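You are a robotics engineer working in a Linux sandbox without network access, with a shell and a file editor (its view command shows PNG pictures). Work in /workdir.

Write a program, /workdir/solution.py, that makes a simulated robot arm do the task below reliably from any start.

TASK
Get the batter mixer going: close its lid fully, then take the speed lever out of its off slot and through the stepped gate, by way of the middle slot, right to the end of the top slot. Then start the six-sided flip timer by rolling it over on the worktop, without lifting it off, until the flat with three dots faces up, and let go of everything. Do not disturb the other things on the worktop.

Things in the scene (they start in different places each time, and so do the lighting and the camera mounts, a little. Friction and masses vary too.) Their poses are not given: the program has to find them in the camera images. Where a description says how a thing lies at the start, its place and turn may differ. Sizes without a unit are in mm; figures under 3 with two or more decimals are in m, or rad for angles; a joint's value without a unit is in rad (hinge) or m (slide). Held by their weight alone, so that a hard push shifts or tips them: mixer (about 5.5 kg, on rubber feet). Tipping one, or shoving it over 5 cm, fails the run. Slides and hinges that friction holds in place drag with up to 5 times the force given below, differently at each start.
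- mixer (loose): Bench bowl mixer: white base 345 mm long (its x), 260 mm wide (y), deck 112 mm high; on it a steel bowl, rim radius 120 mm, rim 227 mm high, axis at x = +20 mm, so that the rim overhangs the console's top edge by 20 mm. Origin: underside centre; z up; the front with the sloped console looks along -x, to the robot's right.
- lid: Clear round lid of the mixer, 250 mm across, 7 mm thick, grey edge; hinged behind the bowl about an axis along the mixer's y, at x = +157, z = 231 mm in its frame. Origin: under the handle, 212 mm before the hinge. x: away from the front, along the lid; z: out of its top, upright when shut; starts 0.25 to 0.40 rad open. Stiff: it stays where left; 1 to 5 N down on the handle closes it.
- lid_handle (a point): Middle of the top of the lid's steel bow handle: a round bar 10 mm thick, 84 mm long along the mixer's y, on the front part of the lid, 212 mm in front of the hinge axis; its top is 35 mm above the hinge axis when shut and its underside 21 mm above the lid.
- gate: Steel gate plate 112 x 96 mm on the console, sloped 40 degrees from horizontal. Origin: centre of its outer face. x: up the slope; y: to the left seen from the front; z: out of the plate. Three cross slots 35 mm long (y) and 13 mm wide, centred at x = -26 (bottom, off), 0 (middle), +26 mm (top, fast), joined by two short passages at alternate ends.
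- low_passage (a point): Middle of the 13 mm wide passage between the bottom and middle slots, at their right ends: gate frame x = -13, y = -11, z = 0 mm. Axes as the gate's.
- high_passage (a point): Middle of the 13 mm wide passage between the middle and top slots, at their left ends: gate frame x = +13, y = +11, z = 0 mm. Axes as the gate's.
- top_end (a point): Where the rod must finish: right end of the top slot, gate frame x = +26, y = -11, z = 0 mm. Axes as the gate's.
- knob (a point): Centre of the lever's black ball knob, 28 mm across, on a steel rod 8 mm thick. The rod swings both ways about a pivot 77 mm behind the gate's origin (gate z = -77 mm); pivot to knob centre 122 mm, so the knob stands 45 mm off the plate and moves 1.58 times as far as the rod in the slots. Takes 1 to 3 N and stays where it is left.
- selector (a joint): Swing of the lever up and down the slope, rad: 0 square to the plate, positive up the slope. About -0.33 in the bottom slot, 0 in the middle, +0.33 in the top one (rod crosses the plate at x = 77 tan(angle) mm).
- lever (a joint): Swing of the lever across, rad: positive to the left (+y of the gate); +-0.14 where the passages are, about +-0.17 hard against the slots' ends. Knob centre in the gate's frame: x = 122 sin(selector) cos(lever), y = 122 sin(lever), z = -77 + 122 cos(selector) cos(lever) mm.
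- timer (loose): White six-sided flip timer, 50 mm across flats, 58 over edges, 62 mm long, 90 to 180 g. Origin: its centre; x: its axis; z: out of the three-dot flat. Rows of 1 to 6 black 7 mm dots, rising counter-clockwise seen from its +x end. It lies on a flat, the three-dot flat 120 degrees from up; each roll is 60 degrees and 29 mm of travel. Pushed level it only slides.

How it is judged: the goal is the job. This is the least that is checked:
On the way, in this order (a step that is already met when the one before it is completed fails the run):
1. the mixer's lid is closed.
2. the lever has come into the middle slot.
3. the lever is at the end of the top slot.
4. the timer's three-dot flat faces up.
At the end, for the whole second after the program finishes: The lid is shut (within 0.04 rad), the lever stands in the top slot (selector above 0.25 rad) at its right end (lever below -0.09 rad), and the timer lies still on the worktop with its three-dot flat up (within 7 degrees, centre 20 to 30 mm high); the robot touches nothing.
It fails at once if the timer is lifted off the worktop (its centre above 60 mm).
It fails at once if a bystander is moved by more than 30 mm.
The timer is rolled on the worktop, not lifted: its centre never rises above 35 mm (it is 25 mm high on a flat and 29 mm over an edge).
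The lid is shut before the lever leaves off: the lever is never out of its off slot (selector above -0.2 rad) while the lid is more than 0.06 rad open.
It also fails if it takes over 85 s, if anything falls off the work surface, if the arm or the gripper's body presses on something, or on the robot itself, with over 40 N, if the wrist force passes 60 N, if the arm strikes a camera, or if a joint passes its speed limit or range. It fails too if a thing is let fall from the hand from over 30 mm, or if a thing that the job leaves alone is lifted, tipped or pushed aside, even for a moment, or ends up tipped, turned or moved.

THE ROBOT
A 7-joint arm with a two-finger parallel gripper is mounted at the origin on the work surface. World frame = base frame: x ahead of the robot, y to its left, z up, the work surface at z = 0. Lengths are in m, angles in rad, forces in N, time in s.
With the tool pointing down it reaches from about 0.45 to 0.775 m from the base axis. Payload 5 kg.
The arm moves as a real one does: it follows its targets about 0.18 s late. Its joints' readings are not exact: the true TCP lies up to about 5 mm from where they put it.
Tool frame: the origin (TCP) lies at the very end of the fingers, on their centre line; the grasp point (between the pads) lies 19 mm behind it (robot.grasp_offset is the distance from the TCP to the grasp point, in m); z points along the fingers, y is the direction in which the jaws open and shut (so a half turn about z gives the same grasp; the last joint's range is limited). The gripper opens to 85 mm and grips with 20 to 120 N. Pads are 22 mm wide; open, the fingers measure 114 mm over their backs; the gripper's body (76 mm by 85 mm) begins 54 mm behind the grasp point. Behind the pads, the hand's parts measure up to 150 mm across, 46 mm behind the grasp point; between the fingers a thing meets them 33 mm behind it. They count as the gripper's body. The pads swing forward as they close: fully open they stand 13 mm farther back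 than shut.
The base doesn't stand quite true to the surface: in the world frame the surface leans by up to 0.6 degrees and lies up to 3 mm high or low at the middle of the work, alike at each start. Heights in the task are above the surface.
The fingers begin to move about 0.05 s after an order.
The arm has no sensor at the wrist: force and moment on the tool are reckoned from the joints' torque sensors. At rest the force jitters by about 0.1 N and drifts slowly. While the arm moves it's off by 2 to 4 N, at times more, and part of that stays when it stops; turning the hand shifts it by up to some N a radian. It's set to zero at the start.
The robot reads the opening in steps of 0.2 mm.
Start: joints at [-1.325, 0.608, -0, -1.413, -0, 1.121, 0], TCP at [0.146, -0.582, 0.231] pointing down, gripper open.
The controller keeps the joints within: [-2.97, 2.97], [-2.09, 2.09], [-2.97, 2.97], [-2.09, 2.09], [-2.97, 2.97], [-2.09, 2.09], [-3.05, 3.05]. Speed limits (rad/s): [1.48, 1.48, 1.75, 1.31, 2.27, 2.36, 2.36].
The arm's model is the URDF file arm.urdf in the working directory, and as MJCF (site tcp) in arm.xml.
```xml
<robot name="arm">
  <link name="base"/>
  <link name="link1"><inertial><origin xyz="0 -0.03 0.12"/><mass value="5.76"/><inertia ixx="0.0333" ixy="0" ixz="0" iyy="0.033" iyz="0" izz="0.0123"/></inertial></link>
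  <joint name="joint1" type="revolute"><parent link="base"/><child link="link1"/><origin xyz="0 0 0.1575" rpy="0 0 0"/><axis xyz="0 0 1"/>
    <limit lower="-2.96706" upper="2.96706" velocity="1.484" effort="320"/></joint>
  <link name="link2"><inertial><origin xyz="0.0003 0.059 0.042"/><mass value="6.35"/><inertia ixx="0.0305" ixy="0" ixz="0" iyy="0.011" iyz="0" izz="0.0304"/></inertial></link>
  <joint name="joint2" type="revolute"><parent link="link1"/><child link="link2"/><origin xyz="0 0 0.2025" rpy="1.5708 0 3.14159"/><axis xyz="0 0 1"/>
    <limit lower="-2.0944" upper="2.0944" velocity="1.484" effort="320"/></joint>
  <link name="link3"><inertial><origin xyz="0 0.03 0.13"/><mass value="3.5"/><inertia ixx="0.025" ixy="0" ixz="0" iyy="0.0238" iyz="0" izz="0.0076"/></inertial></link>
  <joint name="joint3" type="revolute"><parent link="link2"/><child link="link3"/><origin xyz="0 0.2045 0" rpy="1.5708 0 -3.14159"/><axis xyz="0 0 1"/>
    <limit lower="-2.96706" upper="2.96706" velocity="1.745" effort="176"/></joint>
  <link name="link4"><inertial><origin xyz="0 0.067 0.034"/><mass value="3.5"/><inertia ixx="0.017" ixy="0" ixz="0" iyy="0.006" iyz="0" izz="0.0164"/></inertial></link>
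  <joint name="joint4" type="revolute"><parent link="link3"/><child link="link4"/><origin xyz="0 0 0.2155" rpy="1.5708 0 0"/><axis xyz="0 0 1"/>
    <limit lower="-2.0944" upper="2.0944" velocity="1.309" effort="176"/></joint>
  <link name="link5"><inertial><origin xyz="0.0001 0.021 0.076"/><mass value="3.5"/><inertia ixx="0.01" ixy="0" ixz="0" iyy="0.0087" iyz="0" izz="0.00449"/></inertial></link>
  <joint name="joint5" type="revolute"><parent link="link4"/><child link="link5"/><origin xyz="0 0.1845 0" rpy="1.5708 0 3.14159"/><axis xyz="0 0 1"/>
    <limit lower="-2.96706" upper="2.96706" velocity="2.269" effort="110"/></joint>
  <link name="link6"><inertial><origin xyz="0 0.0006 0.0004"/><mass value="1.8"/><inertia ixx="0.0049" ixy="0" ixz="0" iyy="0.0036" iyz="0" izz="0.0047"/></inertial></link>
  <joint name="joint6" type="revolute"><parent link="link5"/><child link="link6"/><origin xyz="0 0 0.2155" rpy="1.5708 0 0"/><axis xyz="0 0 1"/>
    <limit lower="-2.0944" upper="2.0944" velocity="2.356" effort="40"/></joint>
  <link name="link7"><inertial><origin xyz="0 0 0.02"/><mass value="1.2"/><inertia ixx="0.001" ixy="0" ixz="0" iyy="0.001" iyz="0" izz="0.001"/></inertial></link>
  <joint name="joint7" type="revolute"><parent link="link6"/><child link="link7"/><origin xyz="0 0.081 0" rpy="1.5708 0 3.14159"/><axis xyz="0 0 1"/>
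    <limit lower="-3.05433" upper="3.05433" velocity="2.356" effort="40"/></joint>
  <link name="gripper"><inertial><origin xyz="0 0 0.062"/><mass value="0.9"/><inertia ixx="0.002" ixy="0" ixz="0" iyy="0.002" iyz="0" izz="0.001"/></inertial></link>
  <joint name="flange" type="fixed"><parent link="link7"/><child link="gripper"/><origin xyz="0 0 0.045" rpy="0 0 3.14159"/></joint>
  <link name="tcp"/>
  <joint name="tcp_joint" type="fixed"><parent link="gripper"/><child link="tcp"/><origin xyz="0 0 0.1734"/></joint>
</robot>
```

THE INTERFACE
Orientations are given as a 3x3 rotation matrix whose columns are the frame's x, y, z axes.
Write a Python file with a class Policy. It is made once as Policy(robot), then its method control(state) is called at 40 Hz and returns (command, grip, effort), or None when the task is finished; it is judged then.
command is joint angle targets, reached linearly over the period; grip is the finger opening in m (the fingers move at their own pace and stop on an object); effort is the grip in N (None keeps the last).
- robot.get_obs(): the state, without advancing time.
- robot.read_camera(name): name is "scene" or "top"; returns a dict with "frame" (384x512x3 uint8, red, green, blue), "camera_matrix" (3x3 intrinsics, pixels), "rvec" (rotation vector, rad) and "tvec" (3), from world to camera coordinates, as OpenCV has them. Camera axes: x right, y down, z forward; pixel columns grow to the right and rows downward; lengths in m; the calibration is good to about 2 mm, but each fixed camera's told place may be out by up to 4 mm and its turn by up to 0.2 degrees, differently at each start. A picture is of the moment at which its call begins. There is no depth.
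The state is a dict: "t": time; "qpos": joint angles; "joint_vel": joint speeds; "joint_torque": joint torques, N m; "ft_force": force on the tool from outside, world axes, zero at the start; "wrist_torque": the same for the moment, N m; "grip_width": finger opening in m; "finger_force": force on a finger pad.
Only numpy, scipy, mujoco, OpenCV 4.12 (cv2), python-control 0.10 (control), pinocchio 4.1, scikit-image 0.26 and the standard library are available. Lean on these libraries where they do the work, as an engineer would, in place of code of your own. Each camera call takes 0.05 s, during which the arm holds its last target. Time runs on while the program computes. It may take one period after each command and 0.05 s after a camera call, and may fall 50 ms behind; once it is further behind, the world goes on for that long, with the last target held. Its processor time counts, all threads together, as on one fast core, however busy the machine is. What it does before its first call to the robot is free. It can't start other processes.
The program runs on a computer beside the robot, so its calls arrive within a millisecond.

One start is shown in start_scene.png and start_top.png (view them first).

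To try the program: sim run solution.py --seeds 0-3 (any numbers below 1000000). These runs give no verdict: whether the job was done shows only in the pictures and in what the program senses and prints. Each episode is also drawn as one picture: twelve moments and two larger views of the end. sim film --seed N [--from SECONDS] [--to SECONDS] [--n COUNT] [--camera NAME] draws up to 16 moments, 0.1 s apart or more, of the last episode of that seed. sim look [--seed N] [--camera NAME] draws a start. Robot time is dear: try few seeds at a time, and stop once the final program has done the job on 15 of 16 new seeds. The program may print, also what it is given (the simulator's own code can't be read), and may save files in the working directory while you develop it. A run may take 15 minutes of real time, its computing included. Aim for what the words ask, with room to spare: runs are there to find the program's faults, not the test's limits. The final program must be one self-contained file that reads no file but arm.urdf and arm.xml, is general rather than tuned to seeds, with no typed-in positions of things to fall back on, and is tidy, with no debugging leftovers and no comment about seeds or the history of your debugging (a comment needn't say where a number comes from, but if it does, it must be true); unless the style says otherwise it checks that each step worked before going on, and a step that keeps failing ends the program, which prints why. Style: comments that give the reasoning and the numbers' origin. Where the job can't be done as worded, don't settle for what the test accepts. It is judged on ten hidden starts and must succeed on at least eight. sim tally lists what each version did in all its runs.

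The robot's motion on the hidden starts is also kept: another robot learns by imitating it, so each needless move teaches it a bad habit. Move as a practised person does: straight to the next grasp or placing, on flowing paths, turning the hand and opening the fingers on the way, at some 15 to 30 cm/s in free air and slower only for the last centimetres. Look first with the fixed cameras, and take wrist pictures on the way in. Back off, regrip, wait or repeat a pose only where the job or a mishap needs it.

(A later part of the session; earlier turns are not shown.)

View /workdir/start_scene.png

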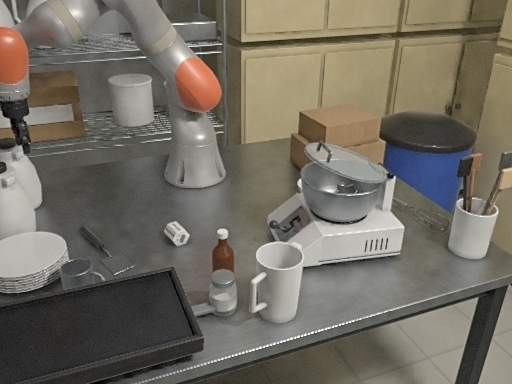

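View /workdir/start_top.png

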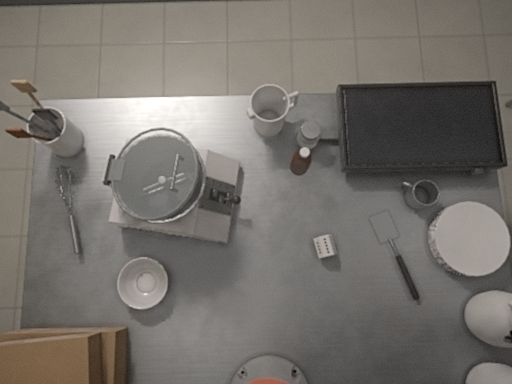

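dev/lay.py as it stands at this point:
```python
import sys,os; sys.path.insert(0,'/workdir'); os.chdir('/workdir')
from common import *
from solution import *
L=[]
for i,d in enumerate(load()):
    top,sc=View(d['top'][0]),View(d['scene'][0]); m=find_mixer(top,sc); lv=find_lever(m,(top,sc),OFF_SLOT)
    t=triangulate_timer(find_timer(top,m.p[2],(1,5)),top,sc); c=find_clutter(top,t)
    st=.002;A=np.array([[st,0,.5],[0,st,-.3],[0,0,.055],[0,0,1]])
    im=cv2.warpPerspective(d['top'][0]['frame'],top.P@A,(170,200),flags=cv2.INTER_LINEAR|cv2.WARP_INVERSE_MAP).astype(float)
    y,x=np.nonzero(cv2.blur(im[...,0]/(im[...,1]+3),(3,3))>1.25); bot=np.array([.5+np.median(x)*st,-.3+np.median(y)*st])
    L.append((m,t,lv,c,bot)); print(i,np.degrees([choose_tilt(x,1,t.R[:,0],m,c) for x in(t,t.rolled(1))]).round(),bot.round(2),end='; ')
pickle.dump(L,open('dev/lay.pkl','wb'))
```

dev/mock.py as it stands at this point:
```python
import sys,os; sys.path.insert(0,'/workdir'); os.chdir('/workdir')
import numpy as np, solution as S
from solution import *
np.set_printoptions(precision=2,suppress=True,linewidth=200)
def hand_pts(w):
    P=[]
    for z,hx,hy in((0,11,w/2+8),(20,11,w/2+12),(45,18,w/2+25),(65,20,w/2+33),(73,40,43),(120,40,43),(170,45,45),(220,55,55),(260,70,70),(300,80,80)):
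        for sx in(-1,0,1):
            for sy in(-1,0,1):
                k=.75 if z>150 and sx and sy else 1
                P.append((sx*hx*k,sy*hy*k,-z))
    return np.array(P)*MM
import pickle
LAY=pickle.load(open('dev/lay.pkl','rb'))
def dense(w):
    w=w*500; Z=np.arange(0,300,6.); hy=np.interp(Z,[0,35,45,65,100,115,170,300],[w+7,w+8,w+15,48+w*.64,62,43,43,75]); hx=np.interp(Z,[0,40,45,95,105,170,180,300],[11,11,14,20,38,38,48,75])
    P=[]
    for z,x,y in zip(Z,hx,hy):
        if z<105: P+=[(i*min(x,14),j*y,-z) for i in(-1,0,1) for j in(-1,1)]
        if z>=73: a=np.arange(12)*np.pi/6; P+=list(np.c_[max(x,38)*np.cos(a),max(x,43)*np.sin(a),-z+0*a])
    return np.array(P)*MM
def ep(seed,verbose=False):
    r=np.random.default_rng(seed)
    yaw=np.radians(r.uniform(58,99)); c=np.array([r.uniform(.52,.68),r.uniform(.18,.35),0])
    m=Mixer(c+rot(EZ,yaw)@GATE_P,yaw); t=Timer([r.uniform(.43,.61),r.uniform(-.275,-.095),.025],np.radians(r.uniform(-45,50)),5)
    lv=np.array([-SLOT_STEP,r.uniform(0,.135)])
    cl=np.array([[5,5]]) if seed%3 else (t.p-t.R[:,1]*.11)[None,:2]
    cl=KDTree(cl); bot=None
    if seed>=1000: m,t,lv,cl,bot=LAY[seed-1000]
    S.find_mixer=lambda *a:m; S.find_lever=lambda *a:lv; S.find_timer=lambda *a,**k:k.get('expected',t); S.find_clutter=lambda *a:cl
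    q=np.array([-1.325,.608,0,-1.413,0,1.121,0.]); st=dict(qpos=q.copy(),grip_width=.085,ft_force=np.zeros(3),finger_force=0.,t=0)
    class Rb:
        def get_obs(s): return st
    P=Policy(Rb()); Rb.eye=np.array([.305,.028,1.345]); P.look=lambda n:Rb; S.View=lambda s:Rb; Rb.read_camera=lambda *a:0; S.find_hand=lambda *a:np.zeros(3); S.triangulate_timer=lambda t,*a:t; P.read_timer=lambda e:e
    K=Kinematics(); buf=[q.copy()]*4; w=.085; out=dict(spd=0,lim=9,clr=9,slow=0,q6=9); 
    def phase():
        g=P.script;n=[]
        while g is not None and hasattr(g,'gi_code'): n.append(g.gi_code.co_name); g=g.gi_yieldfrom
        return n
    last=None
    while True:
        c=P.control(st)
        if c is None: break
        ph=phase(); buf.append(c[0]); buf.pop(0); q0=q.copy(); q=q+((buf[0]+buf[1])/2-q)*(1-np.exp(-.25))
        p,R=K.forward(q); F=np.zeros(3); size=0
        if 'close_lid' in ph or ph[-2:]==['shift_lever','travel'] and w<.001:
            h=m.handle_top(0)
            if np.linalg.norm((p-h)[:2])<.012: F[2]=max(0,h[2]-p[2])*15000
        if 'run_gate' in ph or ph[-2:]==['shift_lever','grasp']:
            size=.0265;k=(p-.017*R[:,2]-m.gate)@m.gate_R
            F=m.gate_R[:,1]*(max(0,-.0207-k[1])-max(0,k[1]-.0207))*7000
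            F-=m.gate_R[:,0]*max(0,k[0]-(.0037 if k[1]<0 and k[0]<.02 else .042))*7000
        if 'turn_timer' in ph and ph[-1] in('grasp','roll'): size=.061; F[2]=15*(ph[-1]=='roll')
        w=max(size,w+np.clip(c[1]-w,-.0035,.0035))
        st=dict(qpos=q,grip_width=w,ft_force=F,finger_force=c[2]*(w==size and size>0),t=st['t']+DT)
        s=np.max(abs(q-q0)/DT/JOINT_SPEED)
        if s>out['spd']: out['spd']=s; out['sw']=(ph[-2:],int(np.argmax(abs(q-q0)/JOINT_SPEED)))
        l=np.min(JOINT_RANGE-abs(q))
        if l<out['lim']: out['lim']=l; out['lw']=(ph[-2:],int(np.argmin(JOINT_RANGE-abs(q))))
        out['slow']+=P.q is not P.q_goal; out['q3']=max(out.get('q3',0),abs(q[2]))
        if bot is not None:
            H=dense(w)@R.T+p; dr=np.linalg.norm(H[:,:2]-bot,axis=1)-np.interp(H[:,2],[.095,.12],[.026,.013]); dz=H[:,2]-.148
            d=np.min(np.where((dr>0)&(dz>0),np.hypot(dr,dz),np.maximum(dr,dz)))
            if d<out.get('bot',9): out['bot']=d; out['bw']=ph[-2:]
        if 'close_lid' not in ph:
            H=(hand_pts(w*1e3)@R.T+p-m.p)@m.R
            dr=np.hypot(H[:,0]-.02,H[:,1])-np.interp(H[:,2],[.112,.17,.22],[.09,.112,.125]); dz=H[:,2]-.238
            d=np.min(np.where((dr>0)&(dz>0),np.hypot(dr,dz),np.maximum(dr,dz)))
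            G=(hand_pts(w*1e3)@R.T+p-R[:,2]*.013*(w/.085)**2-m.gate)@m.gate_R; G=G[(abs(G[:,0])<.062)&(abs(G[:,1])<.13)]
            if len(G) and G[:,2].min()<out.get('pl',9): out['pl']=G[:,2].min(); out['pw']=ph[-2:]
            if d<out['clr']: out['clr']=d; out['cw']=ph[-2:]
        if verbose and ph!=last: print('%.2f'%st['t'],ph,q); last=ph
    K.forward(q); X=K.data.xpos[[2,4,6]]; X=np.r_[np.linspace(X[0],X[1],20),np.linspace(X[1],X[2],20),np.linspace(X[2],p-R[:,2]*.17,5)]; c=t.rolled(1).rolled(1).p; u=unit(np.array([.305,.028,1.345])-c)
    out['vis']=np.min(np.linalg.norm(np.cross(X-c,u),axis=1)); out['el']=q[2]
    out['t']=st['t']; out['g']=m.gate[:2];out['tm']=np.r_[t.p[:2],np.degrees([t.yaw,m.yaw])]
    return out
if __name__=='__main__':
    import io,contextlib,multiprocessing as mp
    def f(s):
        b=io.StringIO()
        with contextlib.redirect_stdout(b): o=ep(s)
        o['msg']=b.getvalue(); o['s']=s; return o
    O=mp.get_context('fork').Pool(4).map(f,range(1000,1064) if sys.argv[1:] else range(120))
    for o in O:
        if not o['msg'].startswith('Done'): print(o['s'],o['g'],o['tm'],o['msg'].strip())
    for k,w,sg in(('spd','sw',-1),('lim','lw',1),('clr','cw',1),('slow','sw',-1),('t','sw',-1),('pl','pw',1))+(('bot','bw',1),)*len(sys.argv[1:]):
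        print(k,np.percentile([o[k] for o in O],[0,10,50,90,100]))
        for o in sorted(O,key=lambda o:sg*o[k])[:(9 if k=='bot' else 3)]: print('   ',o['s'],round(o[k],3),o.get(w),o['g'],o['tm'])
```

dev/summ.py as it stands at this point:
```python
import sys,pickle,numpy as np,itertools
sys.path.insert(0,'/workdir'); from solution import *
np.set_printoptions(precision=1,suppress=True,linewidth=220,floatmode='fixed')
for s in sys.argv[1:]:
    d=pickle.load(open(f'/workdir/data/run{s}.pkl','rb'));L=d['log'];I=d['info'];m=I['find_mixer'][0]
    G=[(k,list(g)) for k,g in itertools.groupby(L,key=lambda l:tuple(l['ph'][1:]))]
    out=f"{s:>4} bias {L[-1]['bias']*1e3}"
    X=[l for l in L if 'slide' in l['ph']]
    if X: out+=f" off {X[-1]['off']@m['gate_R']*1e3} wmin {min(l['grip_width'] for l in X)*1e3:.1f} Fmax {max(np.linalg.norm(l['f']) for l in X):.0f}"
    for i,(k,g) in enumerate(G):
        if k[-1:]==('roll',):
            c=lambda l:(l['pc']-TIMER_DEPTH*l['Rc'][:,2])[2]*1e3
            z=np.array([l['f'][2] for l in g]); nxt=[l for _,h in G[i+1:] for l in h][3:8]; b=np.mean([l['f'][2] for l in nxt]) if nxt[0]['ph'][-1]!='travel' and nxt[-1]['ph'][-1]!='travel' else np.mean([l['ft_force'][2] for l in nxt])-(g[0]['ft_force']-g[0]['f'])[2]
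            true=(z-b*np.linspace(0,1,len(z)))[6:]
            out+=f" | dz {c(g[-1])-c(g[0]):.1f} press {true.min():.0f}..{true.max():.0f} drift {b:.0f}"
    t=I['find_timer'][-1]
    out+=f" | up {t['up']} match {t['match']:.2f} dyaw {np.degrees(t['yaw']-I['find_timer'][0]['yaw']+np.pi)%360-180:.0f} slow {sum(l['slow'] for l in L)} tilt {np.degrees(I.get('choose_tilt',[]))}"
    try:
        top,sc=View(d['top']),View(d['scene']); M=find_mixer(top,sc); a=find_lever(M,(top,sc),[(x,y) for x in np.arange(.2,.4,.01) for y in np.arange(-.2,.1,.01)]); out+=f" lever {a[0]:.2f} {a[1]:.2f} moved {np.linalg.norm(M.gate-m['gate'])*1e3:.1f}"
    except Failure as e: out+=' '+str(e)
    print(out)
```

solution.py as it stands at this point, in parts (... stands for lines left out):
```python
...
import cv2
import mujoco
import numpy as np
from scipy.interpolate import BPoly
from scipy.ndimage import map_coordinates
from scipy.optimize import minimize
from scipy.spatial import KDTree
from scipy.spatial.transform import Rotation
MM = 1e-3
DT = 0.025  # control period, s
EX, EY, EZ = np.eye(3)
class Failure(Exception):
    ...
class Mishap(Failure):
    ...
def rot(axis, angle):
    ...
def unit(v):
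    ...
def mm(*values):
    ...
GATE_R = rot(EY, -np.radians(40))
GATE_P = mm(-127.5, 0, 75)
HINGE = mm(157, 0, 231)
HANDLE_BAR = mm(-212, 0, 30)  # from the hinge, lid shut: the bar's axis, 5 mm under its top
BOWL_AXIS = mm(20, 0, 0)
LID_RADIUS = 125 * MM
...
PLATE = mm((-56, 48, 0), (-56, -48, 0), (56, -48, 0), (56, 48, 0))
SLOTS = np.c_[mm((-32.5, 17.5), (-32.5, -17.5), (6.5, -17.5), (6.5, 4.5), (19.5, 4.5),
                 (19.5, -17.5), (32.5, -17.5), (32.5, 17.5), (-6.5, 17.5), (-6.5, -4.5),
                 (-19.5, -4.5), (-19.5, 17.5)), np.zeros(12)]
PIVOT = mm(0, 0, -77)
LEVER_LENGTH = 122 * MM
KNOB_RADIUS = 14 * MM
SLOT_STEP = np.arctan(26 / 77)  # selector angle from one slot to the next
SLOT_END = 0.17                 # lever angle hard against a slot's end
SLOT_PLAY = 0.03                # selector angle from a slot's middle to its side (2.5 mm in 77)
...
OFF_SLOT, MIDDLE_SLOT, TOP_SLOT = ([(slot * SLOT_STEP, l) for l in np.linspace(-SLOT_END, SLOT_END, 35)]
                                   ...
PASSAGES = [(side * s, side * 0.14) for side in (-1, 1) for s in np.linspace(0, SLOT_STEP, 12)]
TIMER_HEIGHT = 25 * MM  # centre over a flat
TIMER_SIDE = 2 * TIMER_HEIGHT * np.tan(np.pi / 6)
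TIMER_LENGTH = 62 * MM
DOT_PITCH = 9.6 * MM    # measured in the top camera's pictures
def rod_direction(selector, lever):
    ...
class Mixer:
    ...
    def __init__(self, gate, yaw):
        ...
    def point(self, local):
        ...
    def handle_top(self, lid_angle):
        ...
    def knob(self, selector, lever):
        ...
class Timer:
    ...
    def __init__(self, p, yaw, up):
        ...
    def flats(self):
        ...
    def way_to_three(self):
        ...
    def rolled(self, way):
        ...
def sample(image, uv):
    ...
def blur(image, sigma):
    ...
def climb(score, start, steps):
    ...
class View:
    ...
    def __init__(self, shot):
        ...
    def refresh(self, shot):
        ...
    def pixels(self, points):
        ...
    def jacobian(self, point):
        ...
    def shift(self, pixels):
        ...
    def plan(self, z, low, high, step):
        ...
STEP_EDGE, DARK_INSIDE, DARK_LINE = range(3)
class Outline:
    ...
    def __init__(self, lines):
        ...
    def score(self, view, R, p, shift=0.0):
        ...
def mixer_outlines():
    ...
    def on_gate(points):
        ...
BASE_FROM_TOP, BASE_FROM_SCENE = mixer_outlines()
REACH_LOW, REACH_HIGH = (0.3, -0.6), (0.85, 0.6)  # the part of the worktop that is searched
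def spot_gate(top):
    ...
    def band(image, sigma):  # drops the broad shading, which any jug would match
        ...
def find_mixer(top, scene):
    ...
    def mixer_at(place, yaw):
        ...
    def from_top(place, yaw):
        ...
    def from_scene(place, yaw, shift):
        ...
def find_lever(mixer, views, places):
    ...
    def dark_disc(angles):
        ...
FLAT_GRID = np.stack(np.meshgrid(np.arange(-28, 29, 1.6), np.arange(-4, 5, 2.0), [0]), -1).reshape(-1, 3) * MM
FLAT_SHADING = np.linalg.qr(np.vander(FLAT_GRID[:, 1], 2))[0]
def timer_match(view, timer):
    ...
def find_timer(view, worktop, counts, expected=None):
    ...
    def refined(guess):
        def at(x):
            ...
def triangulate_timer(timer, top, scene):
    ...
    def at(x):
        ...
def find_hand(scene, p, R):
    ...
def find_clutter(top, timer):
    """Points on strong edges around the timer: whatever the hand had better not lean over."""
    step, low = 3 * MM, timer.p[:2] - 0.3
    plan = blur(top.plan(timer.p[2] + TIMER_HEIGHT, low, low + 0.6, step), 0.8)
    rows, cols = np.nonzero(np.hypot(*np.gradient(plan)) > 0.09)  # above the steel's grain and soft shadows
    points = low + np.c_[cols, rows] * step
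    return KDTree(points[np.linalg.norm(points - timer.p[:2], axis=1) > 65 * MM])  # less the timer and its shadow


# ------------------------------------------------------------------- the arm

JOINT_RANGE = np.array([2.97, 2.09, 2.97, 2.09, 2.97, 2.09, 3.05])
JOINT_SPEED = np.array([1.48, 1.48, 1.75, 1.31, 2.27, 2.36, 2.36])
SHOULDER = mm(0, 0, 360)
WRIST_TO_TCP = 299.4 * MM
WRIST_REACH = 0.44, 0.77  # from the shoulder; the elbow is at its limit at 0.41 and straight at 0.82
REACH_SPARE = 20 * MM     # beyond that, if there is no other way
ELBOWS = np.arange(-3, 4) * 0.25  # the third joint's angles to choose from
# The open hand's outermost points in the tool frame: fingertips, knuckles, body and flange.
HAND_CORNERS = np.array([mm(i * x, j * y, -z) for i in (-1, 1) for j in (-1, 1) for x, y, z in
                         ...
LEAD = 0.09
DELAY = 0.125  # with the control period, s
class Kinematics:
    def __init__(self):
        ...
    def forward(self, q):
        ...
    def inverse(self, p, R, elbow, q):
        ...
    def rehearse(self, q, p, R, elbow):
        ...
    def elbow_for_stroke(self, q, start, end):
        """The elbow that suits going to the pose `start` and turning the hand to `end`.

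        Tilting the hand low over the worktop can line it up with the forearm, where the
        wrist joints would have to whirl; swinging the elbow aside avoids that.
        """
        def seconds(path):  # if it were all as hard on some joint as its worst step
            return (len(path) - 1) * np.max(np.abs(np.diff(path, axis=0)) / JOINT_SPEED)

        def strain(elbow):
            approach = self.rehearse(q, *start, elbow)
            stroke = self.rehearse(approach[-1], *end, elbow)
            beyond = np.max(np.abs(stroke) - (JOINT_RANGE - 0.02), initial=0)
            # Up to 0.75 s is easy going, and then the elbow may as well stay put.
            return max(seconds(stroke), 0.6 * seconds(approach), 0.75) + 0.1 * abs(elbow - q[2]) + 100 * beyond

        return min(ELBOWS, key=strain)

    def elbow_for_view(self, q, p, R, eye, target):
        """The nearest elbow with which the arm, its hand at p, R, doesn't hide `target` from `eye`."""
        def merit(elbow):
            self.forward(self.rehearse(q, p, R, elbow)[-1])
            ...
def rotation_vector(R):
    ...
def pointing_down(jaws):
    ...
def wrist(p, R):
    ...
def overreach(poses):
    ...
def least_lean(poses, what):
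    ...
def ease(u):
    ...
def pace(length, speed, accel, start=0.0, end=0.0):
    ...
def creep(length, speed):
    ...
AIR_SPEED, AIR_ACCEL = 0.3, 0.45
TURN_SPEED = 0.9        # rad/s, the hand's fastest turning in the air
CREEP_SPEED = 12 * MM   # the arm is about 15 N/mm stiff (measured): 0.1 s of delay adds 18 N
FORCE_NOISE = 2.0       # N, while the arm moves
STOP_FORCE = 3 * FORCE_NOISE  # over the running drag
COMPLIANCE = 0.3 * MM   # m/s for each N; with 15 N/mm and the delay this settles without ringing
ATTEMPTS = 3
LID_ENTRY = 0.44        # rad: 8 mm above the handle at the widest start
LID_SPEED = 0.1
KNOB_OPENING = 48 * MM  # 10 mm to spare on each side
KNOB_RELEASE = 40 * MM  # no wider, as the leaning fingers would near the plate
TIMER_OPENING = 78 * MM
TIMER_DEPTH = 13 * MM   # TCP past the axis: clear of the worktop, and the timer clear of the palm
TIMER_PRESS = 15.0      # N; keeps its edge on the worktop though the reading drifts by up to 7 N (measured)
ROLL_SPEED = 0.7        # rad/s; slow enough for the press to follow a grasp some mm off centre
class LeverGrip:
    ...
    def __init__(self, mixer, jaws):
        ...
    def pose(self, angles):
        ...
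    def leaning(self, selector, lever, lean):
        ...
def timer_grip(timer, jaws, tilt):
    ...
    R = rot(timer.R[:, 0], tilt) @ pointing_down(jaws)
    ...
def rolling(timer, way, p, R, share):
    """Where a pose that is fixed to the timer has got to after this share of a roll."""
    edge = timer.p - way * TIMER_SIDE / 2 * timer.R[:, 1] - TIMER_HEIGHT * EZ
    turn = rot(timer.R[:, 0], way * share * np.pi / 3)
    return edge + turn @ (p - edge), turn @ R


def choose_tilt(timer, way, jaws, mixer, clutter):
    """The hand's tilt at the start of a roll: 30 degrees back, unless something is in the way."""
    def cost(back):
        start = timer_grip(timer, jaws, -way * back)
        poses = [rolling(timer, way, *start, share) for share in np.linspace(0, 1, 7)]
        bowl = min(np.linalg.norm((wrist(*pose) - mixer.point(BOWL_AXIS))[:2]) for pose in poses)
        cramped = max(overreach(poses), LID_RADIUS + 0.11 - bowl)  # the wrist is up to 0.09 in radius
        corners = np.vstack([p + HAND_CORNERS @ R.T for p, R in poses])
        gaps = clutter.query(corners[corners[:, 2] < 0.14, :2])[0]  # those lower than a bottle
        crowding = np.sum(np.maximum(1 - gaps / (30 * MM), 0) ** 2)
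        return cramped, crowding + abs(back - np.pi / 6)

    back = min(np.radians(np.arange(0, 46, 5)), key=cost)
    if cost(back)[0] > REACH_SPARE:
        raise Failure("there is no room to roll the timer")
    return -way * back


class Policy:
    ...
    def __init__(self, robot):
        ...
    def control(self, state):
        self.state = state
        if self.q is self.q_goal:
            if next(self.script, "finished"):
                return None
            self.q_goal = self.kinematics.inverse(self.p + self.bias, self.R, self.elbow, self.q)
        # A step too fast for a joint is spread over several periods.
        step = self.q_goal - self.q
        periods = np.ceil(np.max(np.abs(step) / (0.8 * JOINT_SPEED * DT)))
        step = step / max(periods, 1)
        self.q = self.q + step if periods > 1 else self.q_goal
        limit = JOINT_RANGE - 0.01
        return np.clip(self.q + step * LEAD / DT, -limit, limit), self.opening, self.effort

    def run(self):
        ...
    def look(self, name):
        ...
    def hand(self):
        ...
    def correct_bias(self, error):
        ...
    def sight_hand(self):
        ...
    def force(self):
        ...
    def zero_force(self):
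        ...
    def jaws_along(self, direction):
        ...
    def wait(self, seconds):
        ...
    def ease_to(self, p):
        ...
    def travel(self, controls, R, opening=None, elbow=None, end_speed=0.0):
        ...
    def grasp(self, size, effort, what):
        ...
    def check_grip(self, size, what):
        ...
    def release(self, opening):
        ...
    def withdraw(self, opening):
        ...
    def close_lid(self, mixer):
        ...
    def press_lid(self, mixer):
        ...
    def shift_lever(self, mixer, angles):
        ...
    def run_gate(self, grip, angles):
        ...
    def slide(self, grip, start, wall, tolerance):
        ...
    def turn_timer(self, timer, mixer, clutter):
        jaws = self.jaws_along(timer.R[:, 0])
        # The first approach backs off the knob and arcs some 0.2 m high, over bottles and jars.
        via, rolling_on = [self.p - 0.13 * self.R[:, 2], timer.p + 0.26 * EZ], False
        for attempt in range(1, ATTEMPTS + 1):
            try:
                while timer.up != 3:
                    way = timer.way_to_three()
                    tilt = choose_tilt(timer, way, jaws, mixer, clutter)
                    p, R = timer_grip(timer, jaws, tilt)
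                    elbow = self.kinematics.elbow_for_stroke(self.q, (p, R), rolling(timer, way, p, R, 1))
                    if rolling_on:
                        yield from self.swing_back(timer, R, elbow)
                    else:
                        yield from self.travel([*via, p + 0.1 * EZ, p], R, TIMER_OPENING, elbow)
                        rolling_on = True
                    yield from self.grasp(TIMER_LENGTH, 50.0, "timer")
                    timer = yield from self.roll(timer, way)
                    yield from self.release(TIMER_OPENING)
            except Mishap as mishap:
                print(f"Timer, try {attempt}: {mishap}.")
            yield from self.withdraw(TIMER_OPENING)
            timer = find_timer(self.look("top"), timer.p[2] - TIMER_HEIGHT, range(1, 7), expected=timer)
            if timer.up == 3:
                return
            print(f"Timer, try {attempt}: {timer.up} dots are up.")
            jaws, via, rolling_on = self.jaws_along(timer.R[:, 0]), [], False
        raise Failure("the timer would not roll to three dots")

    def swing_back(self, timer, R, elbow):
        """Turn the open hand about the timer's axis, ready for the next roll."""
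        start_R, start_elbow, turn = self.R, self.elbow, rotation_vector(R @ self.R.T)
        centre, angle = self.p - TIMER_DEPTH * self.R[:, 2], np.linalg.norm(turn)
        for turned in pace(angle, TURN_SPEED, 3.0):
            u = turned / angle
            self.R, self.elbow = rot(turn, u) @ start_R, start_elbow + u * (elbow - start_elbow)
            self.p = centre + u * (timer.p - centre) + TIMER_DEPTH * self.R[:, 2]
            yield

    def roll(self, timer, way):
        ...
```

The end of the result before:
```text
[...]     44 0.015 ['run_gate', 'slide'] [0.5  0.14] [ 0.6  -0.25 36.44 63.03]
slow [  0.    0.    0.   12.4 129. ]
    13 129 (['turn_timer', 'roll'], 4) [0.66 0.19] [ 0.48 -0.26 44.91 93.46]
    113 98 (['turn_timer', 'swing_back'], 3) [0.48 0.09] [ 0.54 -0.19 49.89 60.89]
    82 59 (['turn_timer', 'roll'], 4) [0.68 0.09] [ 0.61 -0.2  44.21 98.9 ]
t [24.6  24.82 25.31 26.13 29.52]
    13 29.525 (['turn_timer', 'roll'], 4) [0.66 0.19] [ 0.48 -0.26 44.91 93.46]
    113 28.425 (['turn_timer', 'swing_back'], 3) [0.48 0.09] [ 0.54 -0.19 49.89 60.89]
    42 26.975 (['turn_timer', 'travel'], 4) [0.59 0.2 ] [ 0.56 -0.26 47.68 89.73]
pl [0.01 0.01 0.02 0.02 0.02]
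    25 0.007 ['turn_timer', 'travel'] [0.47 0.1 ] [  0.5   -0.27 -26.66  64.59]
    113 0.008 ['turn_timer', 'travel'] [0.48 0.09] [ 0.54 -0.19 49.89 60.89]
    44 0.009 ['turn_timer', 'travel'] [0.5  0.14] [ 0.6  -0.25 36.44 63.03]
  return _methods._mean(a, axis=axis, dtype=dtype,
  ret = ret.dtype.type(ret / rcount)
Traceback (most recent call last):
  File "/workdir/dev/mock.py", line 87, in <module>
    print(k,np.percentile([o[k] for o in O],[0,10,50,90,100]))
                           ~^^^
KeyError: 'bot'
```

```bash
cd /workdir; python - <<'E'
s=open('solution.py').read()
def rep(a,b):
    global s
    assert s.count(a)==1,a
    s=s.replace(a,b)
rep("> 65 * MM])","> 75 * MM])")
rep('''def choose_tilt(timer, way, jaws, mixer, clutter):
    """The hand's tilt at the start of a roll: 30 degrees back, unless something is in the way."""''','''def rank_tilts(timer, way, jaws, mixer, clutter):
    """The hand's possible tilts at the start of a roll, best first: 30 degrees back if there is room."""''')
rep('''        return cramped, crowding + abs(back - np.pi / 6)

    back = min(np.radians(np.arange(0, 46, 5)), key=cost)
    if cost(back)[0] > REACH_SPARE:
        raise Failure("there is no room to roll the timer")
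    return -way * back
''','''        # Some of the edges are only shadows, so an uneven stroke, which goes lower, has to earn its place.
        return cramped, crowding + 12 * (back - np.pi / 6) ** 2

    ranked = sorted((*cost(back), back) for back in np.radians(np.arange(0, 46, 5)))
    if ranked[0][0] > REACH_SPARE:
        raise Failure("there is no room to roll the timer")
    return [-way * back for cramped, _, back in ranked if cramped <= REACH_SPARE]
''')
rep('''        """The elbow that suits going to the pose `start` and turning the hand to `end`.
''','''        """The strain, in s, of going to the pose `start` and on to `end`, and the elbow that makes it least.
''')
rep("        return min(ELBOWS, key=strain)","        return min((strain(elbow), elbow) for elbow in ELBOWS)")
rep('''                    tilt = choose_tilt(timer, way, jaws, mixer, clutter)
                    p, R = timer_grip(timer, jaws, tilt)
                    elbow = self.kinematics.elbow_for_stroke(self.q, (p, R), rolling(timer, way, p, R, 1))
''','''                    p, R, elbow = self.plan_roll(timer, way, jaws, rank_tilts(timer, way, jaws, mixer, clutter))
''')
rep('''    def swing_back(''','''    def plan_roll(self, timer, way, jaws, tilts):
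        """The grasp pose and elbow for the first of `tilts` that the joints can roll through at full speed."""
        plans = []
        for tilt in tilts:
            p, R = timer_grip(timer, jaws, tilt)
            strain, elbow = self.kinematics.elbow_for_stroke(self.q, (p, R), rolling(timer, way, p, R, 1))
            plans.append((strain, (p, R, elbow)))
            if strain < SPEED_SHARE * np.pi / 3 / ROLL_SPEED:
                break
        return min(plans, key=lambda plan: plan[0])[1]

    def swing_back(''')
rep("(0.8 * JOINT_SPEED * DT)","(SPEED_SHARE * JOINT_SPEED * DT)")
rep("SHOULDER = mm","SPEED_SHARE = 0.8  # of the joints' speed limits, the most that is used\nSHOULDER = mm")
open('solution.py','w').write(s)
s=open('dev/lay.py').read()
s=s.replace("choose_tilt(x,1,t.R[:,0],m,c)","rank_tilts(x,1,t.R[:,0],m,c)[0]").replace(">1.25)",">1.15)").replace(",bot.round(2),end",",end")
s=s.replace("    L.append","""    if i in(3,4,23,25,28,29,33,36,38,41,42,45,47,50,53,55,61,22):
        st=.0015;A=np.array([[0,-st,t.p[0]+.2],[-st,0,t.p[1]+.2],[0,0,.05],[0,0,1]])
        im=cv2.warpPerspective(d['top'][0]['frame'],top.P@A,(310,260),flags=cv2.INTER_CUBIC|cv2.WARP_INVERSE_MAP)
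        px=lambda p:(int((t.p[1]+.2-p[1])/st),int((t.p[0]+.2-p[0])/st))
        for p in c.data: cv2.circle(im,px(p),0,(255,0,0))
        T=[]
        for x in(t,t.rolled(1)):
            a=rank_tilts(x,1,t.R[:,0],m,c)[0];T.append(round(np.degrees(a)))
            for u in(0,.5,1):
                p,R=rolling(x,1,*timer_grip(x,t.R[:,0],a),u)
                for q in p+HAND_CORNERS@R.T:
                    if q[2]<.14: cv2.circle(im,px(q),1,(0,255,0) if q[2]<.08 else (0,120,255),-1)
        cv2.circle(im,px(bot),17,(255,255,0));cv2.putText(im,f'{i} {T}',(5,250),0,.5,(255,255,0));ims.append(im)
    L.append""").replace("L=[]","L=[];ims=[]")+"save('z1',ims,6)\n"
open('dev/lay.py','w').write(s)
s=open('dev/mock.py').read().replace("    for k,w,sg","    for o in O: o.setdefault('bot',1)\n    for k,w,sg"); open('dev/mock.py','w').write(s)
s=open('dev/logger.py').read().replace("'choose_tilt'","'rank_tilts'"); open('dev/logger.py','w').write(s)
s=open('dev/summ.py').read().replace("np.degrees(I.get('choose_tilt',[]))","np.degrees([x[0] for x in I.get('rank_tilts',[])])"); open('dev/summ.py','w').write(s)
E
cd dev; python lay.py 2>/dev/null; echo; OMP_NUM_THREADS=1 python mock.py real | tail -10;  OMP_NUM_THREADS=1 python mock.py | head -17
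```

View /workdir/pics/z1.png

```text
0 [-20. -30.]; 1 [-15. -25.]; 2 [-35. -40.]; 3 [-30. -30.]; 4 [-45. -35.]; 5 [-30. -35.]; 6 [-30. -30.]; 7 [-30. -30.]; 8 [-35. -35.]; 9 [-35. -35.]; 10 [-30. -30.]; 11 [-30. -30.]; 12 [-25. -30.]; 13 [-30. -30.]; 14 [-40. -45.]; 15 [-45. -45.]; 16 [-30. -30.]; 17 [-35. -35.]; 18 [-30. -30.]; 19 [-25. -30.]; 20 [-35. -35.]; 21 [-30. -30.]; 22 [-45. -45.]; 23 [-30. -30.]; 24 [ -5. -10.]; 
bot [0.   0.02 0.09 1.   1.  ]
    1033 0.005 ['turn_timer', 'roll'] [0.5  0.13] [  0.55  -0.19 333.36  68.27]
    1045 0.007 ['turn_timer', 'travel'] [0.63 0.11] [ 0.59 -0.17 19.22 83.44]
    1028 0.008 ['turn_timer', 'travel'] [0.54 0.2 ] [  0.61  -0.13 359.22  76.1 ]
    1004 0.009 ['turn_timer', 'swing_back'] [0.61 0.09] [ 0.55 -0.1  35.36 68.35]
    1053 0.011 ['turn_timer', 'travel'] [0.59 0.17] [  0.59  -0.13 351.92  92.19]
    1059 0.017 ['grasp', 'wait'] [0.52 0.15] [  0.59  -0.2  356.34  72.49]
    1037 0.02 ['run_gate', 'slide'] [0.62 0.19] [ 0.47 -0.18 41.79 89.27]
    1009 0.022 ['turn_timer', 'roll'] [0.66 0.13] [  0.58  -0.26 349.15  90.36]
    1056 0.032 ['run_gate', 'slide'] [0.62 0.09] [  0.54  -0.16 326.97  89.81]
spd [0.55 0.6  0.72 0.79 0.8 ]
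    42 0.799 (['turn_timer', 'roll'], 4) [0.59 0.2 ] [ 0.56 -0.26 47.68 89.73]
    22 0.799 (['turn_timer', 'travel'], 4) [0.51 0.07] [ 0.55 -0.19 48.83 73.02]
    66 0.799 (['turn_timer', 'travel'], 4) [0.64 0.07] [ 0.54 -0.19 35.66 95.87]
lim [0.01 0.07 0.13 0.35 0.49]
    13 0.01 (['turn_timer', 'roll'], 4) [0.66 0.19] [ 0.48 -0.26 44.91 93.46]
    61 0.011 (['turn_timer', 'travel'], 3) [0.61 0.17] [ 0.56 -0.2  49.74 73.35]
    21 0.011 (['withdraw', 'wait'], 5) [0.62 0.17] [ 0.45 -0.16 48.18 90.03]
clr [0.02 0.02 0.02 0.02 0.02]
    25 0.015 ['run_gate', 'slide'] [0.47 0.1 ] [  0.5   -0.27 -26.66  64.59]
    113 0.015 ['run_gate', 'slide'] [0.48 0.09] [ 0.54 -0.19 49.89 60.89]
    44 0.015 ['run_gate', 'slide'] [0.5  0.14] [ 0.6  -0.25 36.44 63.03]
slow [  0.    0.    0.   15.2 129. ]
    13 129 (['turn_timer', 'roll'], 4) [0.66 0.19] [ 0.48 -0.26 44.91 93.46]
    113 98 (['turn_timer', 'swing_back'], 3) [0.48 0.09] [ 0.54 -0.19 49.89 60.89]
    42 41 (['turn_timer', 'roll'], 4) [0.59 0.2 ] [ 0.56 -0.26 47.68 89.73]
t [24.6  24.82 25.31 26.08 29.52]
```

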